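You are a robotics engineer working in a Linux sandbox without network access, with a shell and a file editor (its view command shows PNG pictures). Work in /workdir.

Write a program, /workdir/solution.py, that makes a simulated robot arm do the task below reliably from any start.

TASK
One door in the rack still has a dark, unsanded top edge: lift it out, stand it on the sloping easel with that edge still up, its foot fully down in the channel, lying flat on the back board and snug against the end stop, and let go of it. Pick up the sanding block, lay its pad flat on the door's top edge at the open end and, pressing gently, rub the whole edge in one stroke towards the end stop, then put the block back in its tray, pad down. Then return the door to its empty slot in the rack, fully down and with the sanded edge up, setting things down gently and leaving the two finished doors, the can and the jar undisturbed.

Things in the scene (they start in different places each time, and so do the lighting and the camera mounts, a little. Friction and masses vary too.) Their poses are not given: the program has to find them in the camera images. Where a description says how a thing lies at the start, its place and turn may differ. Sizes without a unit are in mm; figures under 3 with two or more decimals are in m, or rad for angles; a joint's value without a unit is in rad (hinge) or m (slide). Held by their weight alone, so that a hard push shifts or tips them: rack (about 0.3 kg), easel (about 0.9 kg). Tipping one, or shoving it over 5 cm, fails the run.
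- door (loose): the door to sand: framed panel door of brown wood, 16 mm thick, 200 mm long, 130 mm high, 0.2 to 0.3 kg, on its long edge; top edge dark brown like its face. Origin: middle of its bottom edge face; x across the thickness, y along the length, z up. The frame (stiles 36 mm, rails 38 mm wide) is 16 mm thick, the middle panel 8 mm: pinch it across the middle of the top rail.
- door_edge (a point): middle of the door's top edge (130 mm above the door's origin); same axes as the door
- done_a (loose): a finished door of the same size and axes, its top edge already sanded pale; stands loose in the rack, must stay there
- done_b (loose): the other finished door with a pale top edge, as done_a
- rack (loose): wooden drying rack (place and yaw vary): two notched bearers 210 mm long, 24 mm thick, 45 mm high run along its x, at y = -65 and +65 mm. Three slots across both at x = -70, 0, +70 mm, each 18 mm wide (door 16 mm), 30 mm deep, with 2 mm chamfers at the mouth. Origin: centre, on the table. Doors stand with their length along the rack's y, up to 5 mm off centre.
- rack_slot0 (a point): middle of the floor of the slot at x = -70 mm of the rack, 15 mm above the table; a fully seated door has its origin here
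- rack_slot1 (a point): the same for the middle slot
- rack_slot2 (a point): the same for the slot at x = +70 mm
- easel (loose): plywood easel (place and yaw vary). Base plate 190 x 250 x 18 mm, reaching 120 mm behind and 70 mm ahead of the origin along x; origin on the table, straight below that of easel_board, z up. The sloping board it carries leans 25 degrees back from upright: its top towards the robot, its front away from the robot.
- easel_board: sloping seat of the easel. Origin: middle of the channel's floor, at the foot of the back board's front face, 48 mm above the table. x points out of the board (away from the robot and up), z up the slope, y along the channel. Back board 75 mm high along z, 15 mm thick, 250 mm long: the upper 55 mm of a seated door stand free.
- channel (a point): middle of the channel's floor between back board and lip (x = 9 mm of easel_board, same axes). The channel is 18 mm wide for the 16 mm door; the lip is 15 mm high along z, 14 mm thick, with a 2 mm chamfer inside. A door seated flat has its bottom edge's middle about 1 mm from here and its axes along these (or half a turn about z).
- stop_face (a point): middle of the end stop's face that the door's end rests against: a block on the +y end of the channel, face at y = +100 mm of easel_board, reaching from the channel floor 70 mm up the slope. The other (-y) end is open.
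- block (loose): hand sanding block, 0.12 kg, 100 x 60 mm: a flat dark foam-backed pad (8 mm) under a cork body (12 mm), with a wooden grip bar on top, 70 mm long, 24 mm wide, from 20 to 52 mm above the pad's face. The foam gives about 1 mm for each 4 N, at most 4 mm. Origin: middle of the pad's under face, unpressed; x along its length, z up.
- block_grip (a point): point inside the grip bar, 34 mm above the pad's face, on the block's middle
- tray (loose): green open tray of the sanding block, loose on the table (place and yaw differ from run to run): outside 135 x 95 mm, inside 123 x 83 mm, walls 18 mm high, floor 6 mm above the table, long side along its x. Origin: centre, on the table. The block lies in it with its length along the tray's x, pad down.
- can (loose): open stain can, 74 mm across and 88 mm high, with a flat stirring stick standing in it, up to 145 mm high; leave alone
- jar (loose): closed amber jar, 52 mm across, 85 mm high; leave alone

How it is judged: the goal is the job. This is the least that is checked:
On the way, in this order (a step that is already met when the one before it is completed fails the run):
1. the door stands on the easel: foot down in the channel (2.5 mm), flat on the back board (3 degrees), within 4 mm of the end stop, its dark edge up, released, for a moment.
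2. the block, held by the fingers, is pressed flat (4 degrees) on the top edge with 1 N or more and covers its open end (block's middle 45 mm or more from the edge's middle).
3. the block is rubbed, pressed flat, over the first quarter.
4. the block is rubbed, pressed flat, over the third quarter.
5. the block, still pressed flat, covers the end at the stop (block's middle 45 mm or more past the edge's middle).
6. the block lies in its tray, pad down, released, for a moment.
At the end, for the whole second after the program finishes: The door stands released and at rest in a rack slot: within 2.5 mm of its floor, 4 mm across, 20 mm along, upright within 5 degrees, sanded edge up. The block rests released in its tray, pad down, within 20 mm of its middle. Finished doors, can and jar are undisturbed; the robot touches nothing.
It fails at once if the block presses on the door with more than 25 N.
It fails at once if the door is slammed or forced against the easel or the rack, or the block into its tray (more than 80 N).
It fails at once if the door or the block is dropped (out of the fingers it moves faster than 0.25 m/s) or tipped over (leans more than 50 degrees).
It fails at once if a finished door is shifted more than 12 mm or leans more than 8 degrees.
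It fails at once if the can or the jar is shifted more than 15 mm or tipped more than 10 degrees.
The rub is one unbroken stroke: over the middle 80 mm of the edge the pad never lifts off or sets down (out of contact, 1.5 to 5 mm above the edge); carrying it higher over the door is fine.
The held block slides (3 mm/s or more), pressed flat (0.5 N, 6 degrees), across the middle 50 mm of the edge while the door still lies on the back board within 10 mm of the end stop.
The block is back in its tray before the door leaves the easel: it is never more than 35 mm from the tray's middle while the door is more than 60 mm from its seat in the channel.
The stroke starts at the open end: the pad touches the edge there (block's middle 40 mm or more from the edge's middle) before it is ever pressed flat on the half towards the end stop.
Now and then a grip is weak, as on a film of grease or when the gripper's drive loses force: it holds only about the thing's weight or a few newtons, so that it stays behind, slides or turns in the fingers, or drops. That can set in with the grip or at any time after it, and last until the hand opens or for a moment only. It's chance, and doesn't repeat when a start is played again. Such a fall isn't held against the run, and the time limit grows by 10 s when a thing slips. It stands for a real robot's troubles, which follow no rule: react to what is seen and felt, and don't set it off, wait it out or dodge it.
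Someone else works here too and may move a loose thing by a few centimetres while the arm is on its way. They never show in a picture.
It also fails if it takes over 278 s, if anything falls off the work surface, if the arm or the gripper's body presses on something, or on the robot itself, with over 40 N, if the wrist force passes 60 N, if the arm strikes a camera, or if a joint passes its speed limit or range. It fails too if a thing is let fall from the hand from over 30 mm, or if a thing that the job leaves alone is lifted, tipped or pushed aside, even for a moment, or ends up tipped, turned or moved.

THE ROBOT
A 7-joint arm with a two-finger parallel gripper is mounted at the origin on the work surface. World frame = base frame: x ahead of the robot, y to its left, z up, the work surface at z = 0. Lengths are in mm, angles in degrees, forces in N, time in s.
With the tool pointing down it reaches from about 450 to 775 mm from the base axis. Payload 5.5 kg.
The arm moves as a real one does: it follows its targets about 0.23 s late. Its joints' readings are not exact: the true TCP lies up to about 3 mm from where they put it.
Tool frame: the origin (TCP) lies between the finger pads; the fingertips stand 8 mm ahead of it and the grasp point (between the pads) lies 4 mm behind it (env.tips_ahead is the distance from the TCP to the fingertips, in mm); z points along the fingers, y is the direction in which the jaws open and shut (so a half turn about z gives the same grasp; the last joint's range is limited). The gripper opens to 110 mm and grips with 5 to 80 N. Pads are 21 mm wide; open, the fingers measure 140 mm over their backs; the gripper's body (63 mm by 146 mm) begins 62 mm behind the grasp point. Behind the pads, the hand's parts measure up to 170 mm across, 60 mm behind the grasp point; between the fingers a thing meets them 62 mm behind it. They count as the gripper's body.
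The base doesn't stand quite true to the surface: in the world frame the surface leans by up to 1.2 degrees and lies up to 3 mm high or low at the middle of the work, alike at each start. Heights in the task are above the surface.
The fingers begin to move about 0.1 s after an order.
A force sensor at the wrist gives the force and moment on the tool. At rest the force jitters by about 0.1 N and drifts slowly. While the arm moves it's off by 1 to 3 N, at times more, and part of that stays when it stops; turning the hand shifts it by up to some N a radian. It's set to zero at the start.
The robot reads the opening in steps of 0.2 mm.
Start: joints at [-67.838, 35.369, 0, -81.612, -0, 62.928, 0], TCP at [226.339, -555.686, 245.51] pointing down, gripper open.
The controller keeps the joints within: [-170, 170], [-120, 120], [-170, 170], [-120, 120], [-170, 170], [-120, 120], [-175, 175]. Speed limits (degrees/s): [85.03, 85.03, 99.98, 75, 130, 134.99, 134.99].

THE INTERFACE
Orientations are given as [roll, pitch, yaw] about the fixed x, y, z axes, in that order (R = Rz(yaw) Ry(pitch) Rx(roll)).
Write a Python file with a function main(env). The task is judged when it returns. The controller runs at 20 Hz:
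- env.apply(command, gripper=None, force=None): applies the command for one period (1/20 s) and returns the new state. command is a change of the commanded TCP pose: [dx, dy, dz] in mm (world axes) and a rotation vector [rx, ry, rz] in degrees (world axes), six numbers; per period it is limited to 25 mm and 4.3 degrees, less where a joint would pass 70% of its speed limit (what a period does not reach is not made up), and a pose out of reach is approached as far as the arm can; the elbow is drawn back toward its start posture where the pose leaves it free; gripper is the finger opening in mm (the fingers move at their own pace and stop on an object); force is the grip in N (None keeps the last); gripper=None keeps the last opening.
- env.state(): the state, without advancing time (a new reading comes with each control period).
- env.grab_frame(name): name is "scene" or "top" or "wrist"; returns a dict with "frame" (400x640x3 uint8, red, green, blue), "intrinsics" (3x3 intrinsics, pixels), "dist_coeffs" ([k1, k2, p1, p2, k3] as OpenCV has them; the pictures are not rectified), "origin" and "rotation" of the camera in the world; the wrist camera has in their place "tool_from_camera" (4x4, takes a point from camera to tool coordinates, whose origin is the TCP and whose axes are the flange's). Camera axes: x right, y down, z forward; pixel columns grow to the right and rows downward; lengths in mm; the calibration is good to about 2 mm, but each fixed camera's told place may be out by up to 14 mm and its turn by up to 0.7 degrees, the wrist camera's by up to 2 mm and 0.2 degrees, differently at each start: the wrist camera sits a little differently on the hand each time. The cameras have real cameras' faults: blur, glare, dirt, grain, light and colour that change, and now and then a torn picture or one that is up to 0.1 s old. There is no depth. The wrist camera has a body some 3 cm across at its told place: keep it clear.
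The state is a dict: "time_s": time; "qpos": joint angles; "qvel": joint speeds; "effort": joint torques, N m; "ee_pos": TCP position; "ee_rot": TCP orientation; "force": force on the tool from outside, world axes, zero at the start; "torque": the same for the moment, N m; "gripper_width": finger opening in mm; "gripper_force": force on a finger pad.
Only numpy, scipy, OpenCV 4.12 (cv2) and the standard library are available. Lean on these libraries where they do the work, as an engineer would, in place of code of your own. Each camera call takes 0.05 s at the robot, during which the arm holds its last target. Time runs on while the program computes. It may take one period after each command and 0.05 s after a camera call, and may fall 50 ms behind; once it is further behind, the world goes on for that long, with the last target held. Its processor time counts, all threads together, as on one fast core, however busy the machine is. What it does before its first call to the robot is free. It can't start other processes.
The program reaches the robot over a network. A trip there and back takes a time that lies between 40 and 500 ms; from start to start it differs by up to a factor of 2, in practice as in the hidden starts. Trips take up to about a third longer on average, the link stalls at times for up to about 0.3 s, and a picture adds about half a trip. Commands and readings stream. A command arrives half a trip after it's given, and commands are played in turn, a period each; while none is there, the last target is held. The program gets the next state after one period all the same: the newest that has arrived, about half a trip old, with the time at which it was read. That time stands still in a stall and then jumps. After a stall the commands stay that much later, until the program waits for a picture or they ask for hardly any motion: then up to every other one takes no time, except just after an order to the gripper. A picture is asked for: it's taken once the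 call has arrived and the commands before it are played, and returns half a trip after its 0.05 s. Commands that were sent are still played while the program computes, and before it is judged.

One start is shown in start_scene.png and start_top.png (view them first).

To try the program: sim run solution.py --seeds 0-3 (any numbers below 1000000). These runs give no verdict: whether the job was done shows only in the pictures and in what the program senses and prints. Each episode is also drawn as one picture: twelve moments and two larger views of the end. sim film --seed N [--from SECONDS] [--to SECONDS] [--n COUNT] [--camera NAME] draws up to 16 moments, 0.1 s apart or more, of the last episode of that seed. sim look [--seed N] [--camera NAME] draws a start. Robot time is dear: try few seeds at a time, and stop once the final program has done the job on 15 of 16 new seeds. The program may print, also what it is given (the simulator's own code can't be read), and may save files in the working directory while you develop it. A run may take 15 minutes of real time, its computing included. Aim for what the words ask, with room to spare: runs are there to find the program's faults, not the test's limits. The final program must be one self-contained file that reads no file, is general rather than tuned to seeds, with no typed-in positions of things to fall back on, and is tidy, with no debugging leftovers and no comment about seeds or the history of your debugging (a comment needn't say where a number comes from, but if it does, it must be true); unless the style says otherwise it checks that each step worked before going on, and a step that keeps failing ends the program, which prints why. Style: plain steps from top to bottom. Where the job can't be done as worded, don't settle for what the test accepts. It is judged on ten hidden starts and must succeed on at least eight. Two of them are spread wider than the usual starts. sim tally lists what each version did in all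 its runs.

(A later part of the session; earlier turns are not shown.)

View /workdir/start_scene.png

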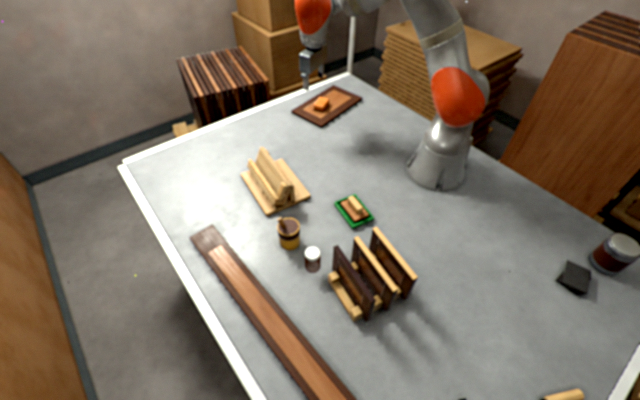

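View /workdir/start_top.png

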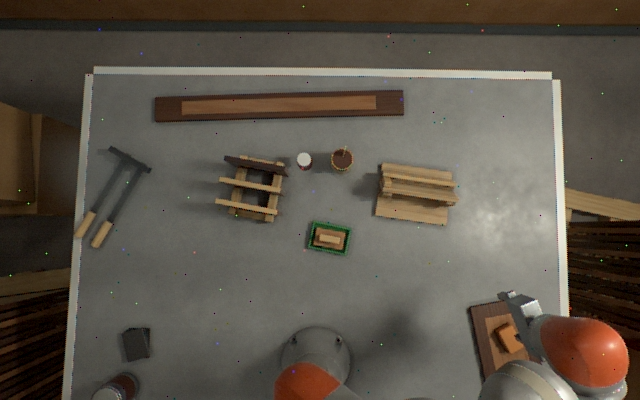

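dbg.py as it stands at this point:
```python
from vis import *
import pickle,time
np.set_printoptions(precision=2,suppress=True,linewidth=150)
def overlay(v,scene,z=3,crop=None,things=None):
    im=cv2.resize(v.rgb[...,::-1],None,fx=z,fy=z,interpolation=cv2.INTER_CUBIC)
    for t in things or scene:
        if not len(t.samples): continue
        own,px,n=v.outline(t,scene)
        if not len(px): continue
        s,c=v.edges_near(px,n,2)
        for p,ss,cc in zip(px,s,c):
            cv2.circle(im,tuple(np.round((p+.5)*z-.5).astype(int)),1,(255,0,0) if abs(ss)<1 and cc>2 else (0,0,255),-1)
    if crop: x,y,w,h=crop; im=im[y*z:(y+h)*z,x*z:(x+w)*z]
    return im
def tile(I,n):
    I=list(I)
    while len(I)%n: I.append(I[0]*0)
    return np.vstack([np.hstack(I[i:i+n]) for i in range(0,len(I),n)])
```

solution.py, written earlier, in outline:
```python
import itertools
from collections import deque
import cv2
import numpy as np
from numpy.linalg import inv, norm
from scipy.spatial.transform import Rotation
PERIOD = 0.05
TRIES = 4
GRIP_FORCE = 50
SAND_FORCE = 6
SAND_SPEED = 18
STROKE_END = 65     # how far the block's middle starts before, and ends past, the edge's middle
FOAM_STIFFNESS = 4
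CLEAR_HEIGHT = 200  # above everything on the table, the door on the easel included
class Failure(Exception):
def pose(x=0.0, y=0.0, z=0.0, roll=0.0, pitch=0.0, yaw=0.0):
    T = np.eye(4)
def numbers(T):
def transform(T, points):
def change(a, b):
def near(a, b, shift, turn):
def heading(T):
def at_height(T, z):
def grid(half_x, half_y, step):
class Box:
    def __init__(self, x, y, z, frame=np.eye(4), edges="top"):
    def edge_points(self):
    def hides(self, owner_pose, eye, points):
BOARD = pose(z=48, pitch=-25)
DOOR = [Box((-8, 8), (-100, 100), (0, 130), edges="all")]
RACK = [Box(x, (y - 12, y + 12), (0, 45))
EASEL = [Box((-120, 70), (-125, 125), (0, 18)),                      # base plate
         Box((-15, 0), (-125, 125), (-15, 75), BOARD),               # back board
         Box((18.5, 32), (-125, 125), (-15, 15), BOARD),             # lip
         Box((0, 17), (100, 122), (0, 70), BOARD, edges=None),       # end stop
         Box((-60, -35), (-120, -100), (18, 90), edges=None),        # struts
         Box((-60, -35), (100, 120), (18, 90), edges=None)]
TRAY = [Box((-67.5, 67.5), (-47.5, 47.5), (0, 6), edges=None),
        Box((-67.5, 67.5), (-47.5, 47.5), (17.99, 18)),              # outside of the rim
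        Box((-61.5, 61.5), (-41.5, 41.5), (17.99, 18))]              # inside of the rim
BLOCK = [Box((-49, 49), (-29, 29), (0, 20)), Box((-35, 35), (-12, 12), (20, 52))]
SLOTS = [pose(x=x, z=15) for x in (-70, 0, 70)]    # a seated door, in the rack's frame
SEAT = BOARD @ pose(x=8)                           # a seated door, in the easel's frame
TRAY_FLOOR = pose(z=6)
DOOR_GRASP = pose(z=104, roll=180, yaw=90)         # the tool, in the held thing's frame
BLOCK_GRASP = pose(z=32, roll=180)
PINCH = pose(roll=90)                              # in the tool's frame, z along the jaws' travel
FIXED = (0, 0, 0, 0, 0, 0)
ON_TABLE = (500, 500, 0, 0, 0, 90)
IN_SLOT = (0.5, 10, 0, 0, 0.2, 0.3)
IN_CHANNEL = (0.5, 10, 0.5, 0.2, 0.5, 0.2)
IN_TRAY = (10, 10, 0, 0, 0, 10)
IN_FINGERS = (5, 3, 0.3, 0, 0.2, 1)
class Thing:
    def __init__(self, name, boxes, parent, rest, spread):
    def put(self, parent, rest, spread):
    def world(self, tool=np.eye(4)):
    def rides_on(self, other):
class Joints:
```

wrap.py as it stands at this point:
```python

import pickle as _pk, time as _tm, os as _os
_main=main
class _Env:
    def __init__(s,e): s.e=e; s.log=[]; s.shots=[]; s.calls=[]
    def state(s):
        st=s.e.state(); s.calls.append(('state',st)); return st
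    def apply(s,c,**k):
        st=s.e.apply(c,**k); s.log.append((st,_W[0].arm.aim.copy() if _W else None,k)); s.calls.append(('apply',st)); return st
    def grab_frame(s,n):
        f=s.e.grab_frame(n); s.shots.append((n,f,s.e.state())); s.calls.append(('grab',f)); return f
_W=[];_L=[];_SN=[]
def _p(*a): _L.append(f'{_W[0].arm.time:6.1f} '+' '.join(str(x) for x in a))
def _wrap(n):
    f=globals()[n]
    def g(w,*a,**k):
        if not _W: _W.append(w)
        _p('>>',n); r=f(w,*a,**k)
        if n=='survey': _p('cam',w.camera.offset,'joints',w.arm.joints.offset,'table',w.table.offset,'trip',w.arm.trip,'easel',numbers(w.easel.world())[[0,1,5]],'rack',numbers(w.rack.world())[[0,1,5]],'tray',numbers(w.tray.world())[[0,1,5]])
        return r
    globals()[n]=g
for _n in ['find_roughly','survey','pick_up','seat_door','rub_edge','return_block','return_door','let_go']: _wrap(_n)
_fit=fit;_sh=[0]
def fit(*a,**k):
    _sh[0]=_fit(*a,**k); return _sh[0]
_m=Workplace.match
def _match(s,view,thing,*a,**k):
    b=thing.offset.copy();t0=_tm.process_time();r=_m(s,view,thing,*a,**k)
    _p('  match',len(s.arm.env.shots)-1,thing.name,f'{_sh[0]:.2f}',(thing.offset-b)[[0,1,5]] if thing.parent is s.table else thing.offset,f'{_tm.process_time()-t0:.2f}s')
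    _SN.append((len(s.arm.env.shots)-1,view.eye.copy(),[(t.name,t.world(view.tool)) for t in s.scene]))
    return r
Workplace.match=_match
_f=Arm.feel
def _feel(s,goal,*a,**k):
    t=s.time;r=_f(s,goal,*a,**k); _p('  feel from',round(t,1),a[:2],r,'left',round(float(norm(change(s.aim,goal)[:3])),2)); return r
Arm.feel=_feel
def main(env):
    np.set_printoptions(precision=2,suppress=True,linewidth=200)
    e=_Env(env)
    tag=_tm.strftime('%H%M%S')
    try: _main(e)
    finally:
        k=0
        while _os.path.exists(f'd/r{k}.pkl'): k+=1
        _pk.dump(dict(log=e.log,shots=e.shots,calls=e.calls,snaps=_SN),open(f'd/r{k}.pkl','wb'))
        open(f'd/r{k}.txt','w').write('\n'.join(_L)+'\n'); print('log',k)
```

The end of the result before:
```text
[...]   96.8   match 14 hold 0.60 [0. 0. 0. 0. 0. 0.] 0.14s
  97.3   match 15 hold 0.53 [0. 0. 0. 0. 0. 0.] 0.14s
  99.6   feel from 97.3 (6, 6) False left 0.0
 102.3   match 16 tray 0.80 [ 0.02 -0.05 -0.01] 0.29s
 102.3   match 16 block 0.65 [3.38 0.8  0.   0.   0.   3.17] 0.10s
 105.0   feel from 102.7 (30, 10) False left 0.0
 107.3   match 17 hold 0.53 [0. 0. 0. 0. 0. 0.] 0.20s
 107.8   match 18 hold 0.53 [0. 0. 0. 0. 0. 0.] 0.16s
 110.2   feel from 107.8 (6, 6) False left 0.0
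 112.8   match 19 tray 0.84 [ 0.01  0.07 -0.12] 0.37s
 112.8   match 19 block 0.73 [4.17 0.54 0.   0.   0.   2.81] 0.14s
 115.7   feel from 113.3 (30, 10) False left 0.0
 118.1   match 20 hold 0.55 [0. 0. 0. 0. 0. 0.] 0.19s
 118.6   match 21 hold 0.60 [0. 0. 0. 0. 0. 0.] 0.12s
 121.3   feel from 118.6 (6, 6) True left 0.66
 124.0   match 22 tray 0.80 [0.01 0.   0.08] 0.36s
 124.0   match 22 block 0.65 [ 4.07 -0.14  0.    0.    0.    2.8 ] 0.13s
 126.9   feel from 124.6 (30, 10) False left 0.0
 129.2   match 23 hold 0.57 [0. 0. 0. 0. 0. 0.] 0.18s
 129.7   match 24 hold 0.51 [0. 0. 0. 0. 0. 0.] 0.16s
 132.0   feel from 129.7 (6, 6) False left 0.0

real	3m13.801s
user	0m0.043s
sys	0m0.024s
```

```bash
cd /workdir; cat > dbg.py <<'E'
from solution import *
import solution as S
import pickle,time,sys
np.set_printoptions(precision=2,suppress=True,linewidth=170)
def load(k): return pickle.load(open(f'd/r{k}.pkl','rb'))
def tile(I,n):
    I=list(I)
    while len(I)%n: I.append(I[0]*0)
    return np.vstack([np.hstack(I[i:i+n]) for i in range(0,len(I),n)])
def rebuild(D,i):
    n,f,st=D['shots'][i]; sn=[s for s in D['snaps'] if s[0]==i]
    if not sn: return None,None
    _,eye,th=sn[-1]; J=Joints()
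    cam=Thing('cam',[],'tool',np.array(f['tool_from_camera']),FIXED)
    v=View(f,cam,J,st); cam.rest=inv(v.tool)@eye; v.update()
    B=dict(easel=EASEL,rack=RACK,tray=TRAY,block=BLOCK,door=DOOR)
    return v,[Thing(n,B[n],'world',T,FIXED) for n,T in th]
def overlay(D,i,z=2,crop=None,dots=True):
    v,scene=rebuild(D,i)
    im=cv2.resize(D['shots'][i][1]['frame'][...,::-1],None,fx=z,fy=z,interpolation=cv2.INTER_CUBIC)
    for t in scene if v and dots else []:
        own,px,n=v.outline(t,scene)
        if not len(px): continue
        s,c=v.edges_near(px,n,2)
        for p,ss,cc in zip(px,s,c):
            cv2.circle(im,tuple(np.round((p+.5)*z-.5).astype(int)),1,(255,0,0) if abs(ss)<1 and cc>2 else (0,0,255),-1)
    if crop: x,y,w,h=crop; im=im[y*z:(y+h)*z,x*z:(x+w)*z]
    im=im.copy(); cv2.putText(im,str(i),(5,20),0,.7,(0,0,255),2)
    return im
def show(k,ids,z=2,crop=(160,0,320,320),n=3,fn='m.png',dots=True):
    D=load(k); cv2.imwrite(fn,tile([overlay(D,i,z,crop,dots) for i in ids],n))
def trace(k,t0,t1,step=2):
    D=load(k); L=[l for l in D['log'] if t0<=l[0]['time_s']<=t1 and l[1] is not None]
    R=L[0][1][:3,:3]; p0=L[0][0]['ee_pos']; a0=L[0][1][:3,3]
    for st,aim,kw in L[::step]:
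        print(f"{st['time_s']:.2f}",(aim[:3,3]-a0)@R,(st['ee_pos']-p0)@R,st['force']@R,st['torque']@R,round(st['gripper_width'],1),round(st['gripper_force'],1))
E
python3 -c "
from dbg import *
show(0,[9,10,11,12,13,14])
show(0,[13,14],5,(230,120,170,200),2,'m2.png')
trace(0,69.5,82)
trace(0,47.5,51.5,3)"
```

View /workdir/m.png

View /workdir/m2.png

```text
69.53 [0. 0. 0.] [0. 0. 0.] [-0.12 -0.25  1.98] [ 0.84  0.01 -0.  ] 15.9 50.0
69.64 [0. 0. 0.] [ 0.03 -0.02  0.03] [-0.03 -0.31  1.95] [0.83 0.01 0.  ] 15.9 50.0
69.74 [0. 0. 0.] [ 0.02 -0.05  0.03] [-0.19 -0.11  2.03] [0.83 0.   0.  ] 15.9 50.0
69.84 [0. 0. 0.] [-0.03 -0.02  0.03] [-0.07 -0.22  2.  ] [0.83 0.01 0.  ] 15.9 50.0
69.94 [0. 0. 0.] [-0.01 -0.03  0.01] [ 0.05 -0.16  1.93] [0.83 0.   0.01] 15.9 50.0
70.04 [0. 0. 0.] [-0.01 -0.02  0.  ] [-0.09 -0.16  2.01] [0.83 0.   0.01] 15.9 50.0
70.14 [0. 0. 0.] [-0.01 -0.05  0.02] [-0.1  -0.23  1.94] [0.83 0.   0.01] 15.9 50.0
70.24 [0.05 0.   0.39] [-0.06 -0.02  0.  ] [-0.14 -0.18  1.94] [0.83 0.   0.  ] 15.9 50.0
70.33 [0.14 0.   1.17] [-0.03 -0.04  0.02] [-0.12 -0.3   1.98] [0.83 0.   0.01] 15.9 50.0
70.44 [0.24 0.   1.95] [ 0.01 -0.05  0.03] [-0.12 -0.16  1.92] [0.83 0.01 0.01] 15.9 50.0
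70.54 [0.34 0.   2.73] [-0.01 -0.02  0.18] [-0.06 -0.16  1.91] [0.83 0.   0.  ] 15.9 50.0
70.64 [0.43 0.   3.51] [ 0.13 -0.01  0.67] [-0.03 -0.24  2.03] [0.84 0.01 0.  ] 15.9 50.0
70.74 [0.53 0.   4.29] [ 0.13 -0.04  1.27] [-0.02 -0.45  1.9 ] [ 0.84 -0.    0.  ] 15.9 50.0
70.84 [0.63 0.   5.07] [ 0.19 -0.01  1.96] [-0.38 -0.42  2.09] [ 0.84 -0.   -0.  ] 15.9 50.0
70.94 [0.72 0.   5.85] [ 0.35 -0.02  2.74] [-0.29 -0.24  2.3 ] [ 0.84 -0.    0.01] 15.9 50.0
71.04 [0.82 0.   6.64] [ 0.38 -0.01  3.48] [-0.24 -0.41  2.26] [0.84 0.   0.  ] 15.9 50.0
71.14 [0.92 0.   7.42] [ 0.54 -0.07  4.28] [-0.11 -0.71  2.07] [0.83 0.   0.01] 15.9 50.0
71.24 [1.01 0.   8.2 ] [ 0.64 -0.02  5.07] [-0.05 -0.48  2.03] [0.83 0.   0.  ] 15.9 50.0
71.34 [1.11 0.   8.98] [ 0.7  -0.05  5.84] [ 0.26 -0.43  2.09] [0.84 0.01 0.01] 15.9 50.0
71.44 [1.21 0.   9.76] [ 0.83 -0.05  6.62] [ 0.   -0.18  2.21] [0.84 0.   0.01] 15.9 50.0
71.54 [ 1.3   0.   10.54] [ 0.89 -0.05  7.39] [-0.23 -0.36  1.98] [0.84 0.   0.01] 15.9 50.0
71.64 [ 1.4   0.   11.32] [ 0.99 -0.04  8.19] [-0.09 -0.43  2.03] [0.84 0.   0.01] 15.9 50.0
71.73 [ 1.5  0.  12.1] [ 1.04 -0.05  8.86] [-0.17 -0.33  1.84] [0.84 0.01 0.  ] 15.9 50.0
71.84 [ 1.59  0.   12.88] [ 1.2  -0.01  9.73] [-0.19 -0.34  2.18] [0.84 0.   0.01] 15.9 50.0
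71.94 [ 1.69  0.   13.66] [ 1.3  -0.03 10.53] [-0.11 -0.3   2.1 ] [ 0.84  0.01 -0.  ] 15.9 50.0
72.04 [ 1.79  0.   14.44] [ 1.38 -0.05 11.29] [-0.41 -0.22  1.79] [ 0.84 -0.    0.  ] 15.9 50.0
72.14 [ 1.88  0.   15.22] [ 1.49 -0.03 12.08] [-0.02 -0.28  2.14] [0.84 0.   0.01] 15.9 50.0
72.24 [ 1.98  0.   16.  ] [ 1.54 -0.03 12.85] [ 0.03 -0.32  1.91] [0.84 0.   0.01] 15.9 50.0
72.34 [ 1.98  0.   16.  ] [ 1.7  -0.06 13.66] [-0.21 -0.16  2.27] [0.83 0.01 0.  ] 15.9 50.0
72.44 [ 1.98  0.   16.  ] [ 1.75 -0.06 14.42] [ 0.02 -0.43  2.38] [0.83 0.   0.01] 15.9 50.0
72.54 [ 1.98  0.   16.  ] [ 1.85 -0.05 15.15] [ 0.07 -0.15  2.08] [0.83 0.01 0.  ] 15.9 50.0
72.64 [ 1.98  0.   16.  ] [ 1.9  -0.03 15.59] [-0.01 -0.3   1.9 ] [0.83 0.   0.  ] 15.9 50.0
72.74 [ 1.98  0.   16.  ] [ 1.98 -0.06 15.85] [-0.13 -0.21  2.27] [0.83 0.   0.  ] 15.9 50.0
72.84 [ 1.98  0.   16.  ] [ 1.96 -0.05 15.95] [-0.2  -0.27  2.06] [ 0.84 -0.    0.  ] 15.9 50.0
72.94 [ 1.98  0.   16.3 ] [ 1.97 -0.05 15.99] [-0.12 -0.33  2.12] [0.83 0.01 0.01] 15.9 50.0
73.04 [ 1.98  0.   16.6 ] [ 1.96 -0.04 16.01] [-0.04 -0.26  2.15] [0.83 0.   0.01] 15.9 50.0
73.13 [ 1.98  0.   16.9 ] [ 2.03 -0.02 16.05] [-0.06 -0.42  2.01] [0.84 0.   0.  ] 15.9 50.0
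73.24 [ 1.98  0.   17.2 ] [ 1.97 -0.01 16.15] [-0.01 -0.3   2.1 ] [0.83 0.   0.01] 15.9 50.0
73.34 [ 1.98  0.   17.49] [ 1.94 -0.08 16.38] [-0.2  -0.42  2.05] [0.84 0.   0.01] 15.9 50.0
73.43 [ 1.98  0.   17.79] [ 1.98  0.01 16.59] [-0.29 -0.38  2.13] [0.83 0.   0.  ] 15.9 50.0
73.54 [ 1.98  0.   18.09] [ 1.96 -0.05 16.92] [-0.26 -0.47  2.02] [0.83 0.   0.  ] 15.9 50.0
73.64 [ 1.98  0.   18.39] [ 1.97 -0.08 17.21] [-0.16 -0.39  1.97] [ 0.83  0.   -0.  ] 15.9 50.0
73.74 [ 1.98  0.   18.69] [ 1.96 -0.03 17.49] [ 0.06 -0.27  2.03] [0.84 0.   0.  ] 15.9 50.0
73.84 [ 1.98  0.   18.99] [ 1.98 -0.05 17.79] [ 0.04 -0.3   2.06] [0.83 0.01 0.  ] 15.9 50.0
73.92 [ 1.98  0.   19.29] [ 1.97 -0.06 18.06] [ 0.01 -0.35  2.17] [0.84 0.   0.01] 15.9 50.0
74.04 [ 1.98  0.   19.58] [ 2.01 -0.02 18.39] [-0.12 -0.4   2.  ] [ 0.84 -0.    0.  ] 15.9 50.0
74.14 [ 1.98  0.   19.88] [ 1.93 -0.03 18.69] [-0.01 -0.38  1.88] [0.84 0.   0.01] 15.9 50.0
74.24 [ 1.98  0.   20.18] [ 1.94 -0.05 18.98] [-0.16 -0.47  2.02] [0.84 0.   0.  ] 15.9 50.0
74.34 [ 1.98  0.   20.48] [ 1.99 -0.04 19.31] [-0.15 -0.46  2.03] [ 0.84 -0.    0.01] 15.9 50.0
74.38 [ 1.97  0.   20.78] [ 1.96 -0.03 19.4 ] [-0.38 -0.51  1.95] [0.84 0.   0.  ] 15.9 50.0
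74.38 [ 1.97  0.   21.08] [ 1.96 -0.03 19.4 ] [-0.38 -0.51  1.95] [0.84 0.   0.  ] 15.9 50.0
74.63 [ 1.97  0.   21.38] [ 1.98 -0.06 20.14] [-0.09 -0.19  1.96] [ 0.84 -0.    0.  ] 15.9 50.0
74.74 [ 1.97  0.   21.67] [ 1.99 -0.   20.34] [-0.08 -0.37  1.87] [0.84 0.01 0.  ] 15.9 50.0
74.84 [ 1.97  0.   21.97] [ 1.99 -0.03 20.51] [-0.21 -0.52  1.78] [0.84 0.   0.  ] 15.9 50.0
74.94 [ 1.97  0.   22.27] [ 1.96 -0.04 20.72] [-0.11 -0.41  1.99] [0.84 0.   0.  ] 15.9 50.0
75.04 [ 1.97  0.   22.57] [ 1.91 -0.05 20.97] [-0.16 -0.61  1.92] [0.84 0.   0.  ] 15.9 50.0
75.14 [ 1.97  0.   22.87] [ 1.92 -0.01 21.22] [ 0.53 -1.45 -7.17] [ 1.05  0.26 -0.01] 15.9 50.0
75.23 [ 1.97  0.   21.17] [ 1.89  0.14 21.35] [ 0.67 -0.68 -9.56] [0.88 0.31 0.  ] 15.9 50.0
75.33 [ 1.97  0.   21.17] [ 1.83  0.33 21.5 ] [  1.     0.26 -13.71] [0.69 0.39 0.02] 15.9 50.0
75.44 [ 1.97  0.   21.17] [ 1.78  0.56 21.69] [  1.37   1.14 -18.17] [0.47 0.46 0.02] 15.9 50.0
75.53 [ 1.97  0.   21.17] [ 1.69  0.74 21.84] [  1.54   1.77 -21.91] [0.29 0.52 0.02] 15.9 50.0
75.64 [ 1.97  0.   21.17] [ 1.66  0.79 21.86] [-0.57  2.82 -9.95] [-0.    0.17  0.02] 15.9 50.0
75.74 [ 1.97  0.   21.17] [ 1.84  0.23 21.73] [-0.18  1.4   1.1 ] [0.39 0.08 0.2 ] 15.9 50.0
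75.84 [ 1.97  0.   21.17] [ 1.92  0.13 21.48] [-0.09  1.25  2.48] [ 0.45 -0.06  0.16] 15.9 50.0
75.94 [ 1.97  0.   21.17] [ 1.91  0.14 21.32] [-0.02  1.33  2.57] [ 0.44 -0.06  0.16] 15.9 50.0
76.04 [ 1.97  0.   21.17] [ 1.9   0.14 21.2 ] [-0.02  1.34  2.55] [ 0.44 -0.05  0.16] 15.9 50.0
76.14 [ 4.2   0.   20.44] [ 1.92  0.13 21.18] [-0.05  1.31  2.47] [ 0.44 -0.04  0.16] 15.9 50.0
76.24 [ 4.98  0.   20.18] [ 1.89  0.15 21.15] [0.05 1.32 2.61] [ 0.44 -0.04  0.16] 15.9 50.0
76.33 [ 4.98  0.   20.18] [ 2.01  0.16 21.13] [-0.53  1.32  2.42] [ 0.43 -0.12  0.15] 15.9 50.0
76.44 [ 4.98  0.   20.18] [ 2.85  0.17 20.82] [-0.35  1.3   2.37] [ 0.43 -0.12  0.15] 15.9 50.0
76.54 [ 4.98  0.   20.18] [ 3.85  0.14 20.51] [-0.26  1.22  2.38] [ 0.46 -0.11  0.15] 15.9 50.0
76.64 [ 4.98  0.   20.18] [ 4.39  0.18 20.31] [-0.44  1.06  2.06] [ 0.46 -0.11  0.14] 15.9 50.0
76.73 [ 4.98  0.   20.18] [ 4.62  0.14 20.22] [-0.54  1.03  2.31] [ 0.45 -0.11  0.15] 15.9 50.0
76.84 [ 4.98  0.   20.18] [ 4.82  0.14 20.2 ] [-0.62  1.29  2.16] [ 0.45 -0.12  0.14] 15.9 50.0
76.94 [ 4.98  0.   20.18] [ 4.85  0.16 20.15] [-0.58  1.1   2.1 ] [ 0.45 -0.12  0.15] 15.9 50.0
77.03 [ 5.27  0.   20.18] [ 4.87  0.16 20.13] [-0.47  1.17  2.33] [ 0.45 -0.11  0.15] 15.9 50.0
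77.14 [ 5.57  0.   20.18] [ 4.88  0.14 20.15] [-0.49  1.15  2.28] [ 0.46 -0.11  0.15] 15.9 50.0
77.24 [ 5.87  0.   20.18] [ 4.93  0.15 20.16] [-0.52  1.07  2.15] [ 0.46 -0.11  0.14] 15.9 50.0
77.34 [ 6.17  0.   20.18] [ 5.06  0.17 20.14] [-0.54  1.25  1.98] [ 0.46 -0.13  0.14] 15.9 50.0
77.44 [ 6.46  0.   20.18] [ 5.21  0.11 20.14] [-0.56  1.24  2.15] [ 0.45 -0.11  0.15] 15.9 50.0
77.54 [ 6.76  0.   20.18] [ 5.49  0.12 20.16] [-0.53  1.04  1.91] [ 0.45 -0.11  0.14] 15.9 50.0
77.64 [ 7.06  0.01 20.18] [ 5.77  0.18 20.13] [-0.46  1.14  2.05] [ 0.45 -0.1   0.14] 15.9 50.0
77.73 [ 7.36  0.01 20.18] [ 6.08  0.17 20.12] [-0.52  1.1   2.19] [ 0.46 -0.11  0.14] 15.9 50.0
77.84 [ 7.66  0.01 20.18] [ 6.35  0.14 20.14] [-0.64  1.21  2.17] [ 0.46 -0.11  0.15] 15.9 50.0
77.94 [ 7.95  0.01 20.18] [ 6.67  0.15 20.15] [-0.66  1.14  2.12] [ 0.46 -0.1   0.14] 15.9 50.0
78.04 [ 8.25  0.01 20.18] [ 6.92  0.14 20.14] [-0.73  1.2   1.98] [ 0.46 -0.11  0.14] 15.9 50.0
78.13 [ 8.55  0.01 20.18] [ 7.21  0.16 20.13] [-0.51  1.06  1.98] [ 0.47 -0.11  0.14] 15.9 50.0
78.24 [ 8.85  0.01 20.18] [ 7.54  0.13 20.15] [-0.45  1.01  2.03] [ 0.46 -0.1   0.15] 15.9 50.0
78.33 [ 9.15  0.01 20.18] [ 7.83  0.16 20.15] [-0.6   1.17  2.15] [ 0.46 -0.11  0.13] 15.9 50.0
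78.44 [ 9.44  0.01 20.18] [ 8.12  0.17 20.13] [-0.49  1.1   2.05] [ 0.47 -0.11  0.14] 15.9 50.0
78.54 [ 9.74  0.01 20.18] [ 8.41  0.11 20.16] [-0.77  1.22  2.05] [ 0.47 -0.1   0.14] 15.9 50.0
78.64 [10.04  0.01 20.18] [ 8.74  0.13 20.16] [-0.68  1.1   2.13] [ 0.48 -0.11  0.14] 15.9 50.0
78.74 [10.34  0.01 20.18] [ 8.98  0.14 20.14] [-0.25  1.09  2.07] [ 0.48 -0.1   0.15] 15.9 50.0
78.84 [10.64  0.01 20.18] [ 9.32  0.18 20.13] [-0.63  1.17  2.05] [ 0.48 -0.11  0.14] 15.9 50.0
78.88 [10.93  0.01 20.18] [ 9.44  0.15 20.14] [-0.51  1.18  2.04] [ 0.48 -0.1   0.14] 15.9 50.0
78.88 [11.23  0.01 20.18] [ 9.44  0.15 20.14] [-0.51  1.18  2.04] [ 0.48 -0.1   0.14] 15.9 50.0
78.88 [11.53  0.01 20.18] [ 9.44  0.15 20.14] [-0.51  1.18  2.04] [ 0.48 -0.1   0.14] 15.9 50.0
79.23 [11.83  0.01 20.19] [10.35  0.14 20.15] [-0.42  1.1   2.08] [ 0.48 -0.1   0.15] 15.9 50.0
79.34 [11.98  0.01 20.19] [10.44  0.12 20.15] [-0.6   1.15  2.14] [ 0.47 -0.1   0.14] 15.9 50.0
79.44 [11.98  0.01 20.19] [10.74  0.14 20.16] [-0.57  1.2   2.02] [ 0.49 -0.1   0.14] 15.9 50.0
79.46 [11.98  0.01 20.19] [10.72  0.11 20.16] [-0.51  1.13  2.  ] [ 0.48 -0.1   0.13] 15.9 50.0
79.64 [11.98  0.01 20.19] [11.31  0.16 20.11] [-2.8   0.72  1.29] [ 0.57 -0.52  0.11] 15.9 50.0
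79.72 [11.98  0.01 20.19] [11.46  0.14 20.1 ] [-2.74  0.53  1.15] [ 0.64 -0.5   0.08] 15.9 50.0
79.84 [11.45  0.01 20.18] [11.54  0.1  20.12] [-2.73  0.5   1.1 ] [ 0.66 -0.51  0.07] 15.9 50.0
79.94 [11.45  0.01 20.18] [11.66  0.12 20.11] [-2.55  0.34  1.23] [ 0.67 -0.51  0.07] 15.9 50.0
80.04 [11.45  0.01 20.18] [11.53  0.07 20.11] [-2.37  0.4   1.3 ] [ 0.68 -0.44  0.07] 15.9 50.0
80.14 [11.45  0.01 20.18] [11.51  0.05 20.15] [-1.09  0.48  1.75] [ 0.64 -0.18  0.08] 15.9 50.0
80.24 [11.45  0.01 20.18] [11.42  0.05 20.14] [-0.38  0.64  1.95] [ 0.62 -0.05  0.08] 15.9 50.0
80.34 [11.45 -0.73 20.93] [11.46  0.08 20.17] [0.   0.61 1.96] [0.61 0.02 0.1 ] 15.9 50.0
80.44 [11.45 -0.99 21.18] [11.49  0.06 20.19] [0.15 0.77 2.17] [0.6  0.04 0.1 ] 15.9 50.0
80.54 [11.45 -0.99 21.18] [11.44  0.06 20.21] [-0.03  1.17  1.69] [0.51 0.07 0.11] 15.9 50.0
80.64 [11.45 -0.99 21.18] [11.41 -0.07 20.47] [0.11 3.23 1.06] [-0.02  0.07  0.11] 15.9 50.0
80.74 [11.45 -0.99 21.18] [11.4  -0.26 20.74] [-0.18  3.42  0.99] [-0.    0.03  0.06] 15.9 50.0
80.84 [11.45 -0.99 21.18] [11.39 -0.42 20.93] [-0.    3.52  0.98] [-0.01  0.02  0.04] 15.9 50.0
80.94 [11.45 -0.99 21.18] [11.37 -0.5  20.99] [-0.08  3.39  1.1 ] [-0.02  0.02  0.03] 15.9 50.0
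81.03 [11.45 -0.99 21.18] [11.37 -0.53 21.03] [-0.02  3.48  0.99] [-0.01  0.02  0.04] 15.9 50.0
81.14 [11.45 -0.99 21.18] [11.39 -0.57 21.06] [-0.11  3.37  1.05] [-0.01  0.02  0.03] 15.9 50.0
81.24 [11.45 -0.99 21.18] [11.35 -0.56 21.04] [-0.05  3.57  0.81] [-0.02  0.03  0.04] 15.9 50.0
81.33 [11.45 -0.99 21.18] [11.35 -0.8  21.1 ] [-0.07  0.34 -0.23] [ 0.6   0.01 -0.  ] 27.3 0.0
81.44 [11.45 -0.99 21.18] [11.36 -0.84 21.11] [ 0.03  0.58 -0.19] [0.59 0.   0.  ] 42.3 0.0
81.54 [11.45 -0.99 21.18] [11.39 -0.84 21.11] [-0.01  0.61 -0.23] [0.59 0.01 0.  ] 43.9 0.0
81.64 [11.45 -0.99 21.18] [11.32 -0.9  21.13] [-0.03  0.58 -0.29] [0.59 0.02 0.01] 43.9 0.0
81.74 [11.45 -0.99 21.18] [11.39 -0.84 21.11] [ 0.    0.55 -0.2 ] [ 0.6 -0.  -0. ] 43.9 0.0
81.84 [11.45 -0.99 17.11] [11.4  -0.87 21.12] [-0.01  0.62 -0.2 ] [0.59 0.01 0.  ] 43.9 0.0
81.94 [11.45 -0.99  6.93] [11.4  -0.85 21.12] [ 0.04  0.57 -0.25] [0.59 0.   0.  ] 43.9 0.0
47.50 [0. 0. 0.] [0. 0. 0.] [2.41 0.77 0.37] [-0.    0.07  0.02] 43.9 0.0
47.65 [0. 0. 0.] [0.03 0.03 2.26] [2.4  0.88 0.21] [-0.01  0.07  0.02] 43.9 0.0
47.80 [0. 0. 0.] [0.02 0.01 2.98] [ 2.3   0.83 -0.08] [-0.01  0.07  0.02] 43.9 0.0
47.94 [0. 0. 0.] [0.01 0.01 3.17] [ 2.28  0.69 -0.26] [-0.01  0.07  0.02] 43.9 0.0
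48.10 [0. 0. 0.] [ 0.03 -0.    3.27] [ 2.31  0.67 -0.12] [-0.01  0.07  0.02] 42.3 0.0
48.25 [0. 0. 0.] [-0.01  0.04  3.27] [ 2.44  0.94 -0.63] [-0.04  0.09  0.01] 15.9 50.0
48.39 [0. 0. 0.] [0.01 0.02 3.27] [ 2.44  0.92 -0.73] [-0.04  0.1   0.01] 15.9 50.0
48.55 [0. 0. 0.] [0.01 0.03 3.28] [ 2.58  0.92 -0.8 ] [-0.05  0.12  0.01] 15.9 50.0
48.70 [ 0.    0.   -2.59] [0.02 0.01 3.26] [ 2.63  0.92 -0.9 ] [-0.06  0.14  0.01] 15.9 50.0
48.85 [-0.   -0.   -7.41] [0.08 0.04 3.26] [2.27 0.66 2.53] [-0.    0.07  0.02] 15.9 50.0
48.99 [  0.  -0. -10.] [0.06 0.07 2.17] [2.74 0.38 2.66] [-0.01  0.07  0.02] 15.9 50.0
49.15 [  0.  -0. -10.] [ 0.07  0.07 -1.27] [2.19 0.99 2.25] [-0.02  0.06  0.02] 15.9 50.0
49.30 [  0.  -0. -10.] [ 0.07  0.04 -4.52] [2.05 0.58 1.85] [-0.01  0.07  0.03] 15.9 50.0
49.45 [  0.  -0. -10.] [ 0.04  0.05 -5.99] [2.28 0.62 2.2 ] [-0.01  0.07  0.02] 15.9 50.0
49.60 [  0.  -0. -10.] [ 0.01  0.06 -6.47] [2.05 0.75 2.4 ] [-0.01  0.06  0.03] 15.9 50.0
50.33 [  0.  -0. -10.] [ 0.05  0.07 -6.63] [2.25 0.7  2.51] [-0.01  0.07  0.02] 15.9 50.0
50.49 [  0.    -0.   -15.53] [ 0.07  0.04 -6.66] [2.21 0.64 2.54] [-0.01  0.07  0.02] 15.9 50.0
50.63 [ -0.    -0.   -30.28] [ 0.08  0.04 -6.74] [2.28 0.75 2.91] [-0.01  0.07  0.03] 15.9 50.0
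50.73 [  0.    -0.   -51.48] [ 0.11  0.09 -7.84] [2.05 0.69 2.83] [-0.    0.07  0.03] 15.9 50.0
50.94 [  0.    -0.   -76.36] [  0.03   0.09 -18.86] [2.12 1.25 2.81] [-0.02  0.07  0.02] 15.9 50.0
51.09 [  -0.     -0.   -102.17] [ -0.01   0.   -28.94] [2.43 1.01 3.95] [-0.02  0.07  0.02] 15.9 50.0
51.24 [   0.      0.   -126.14] [  0.    -0.01 -43.02] [2.1  0.95 2.92] [-0.01  0.06  0.02] 15.9 50.0
51.39 [   0.     -0.   -145.49] [ -0.15  -0.16 -64.13] [2.48 0.4  2.64] [-0.02  0.06  0.02] 15.9 50.0
```

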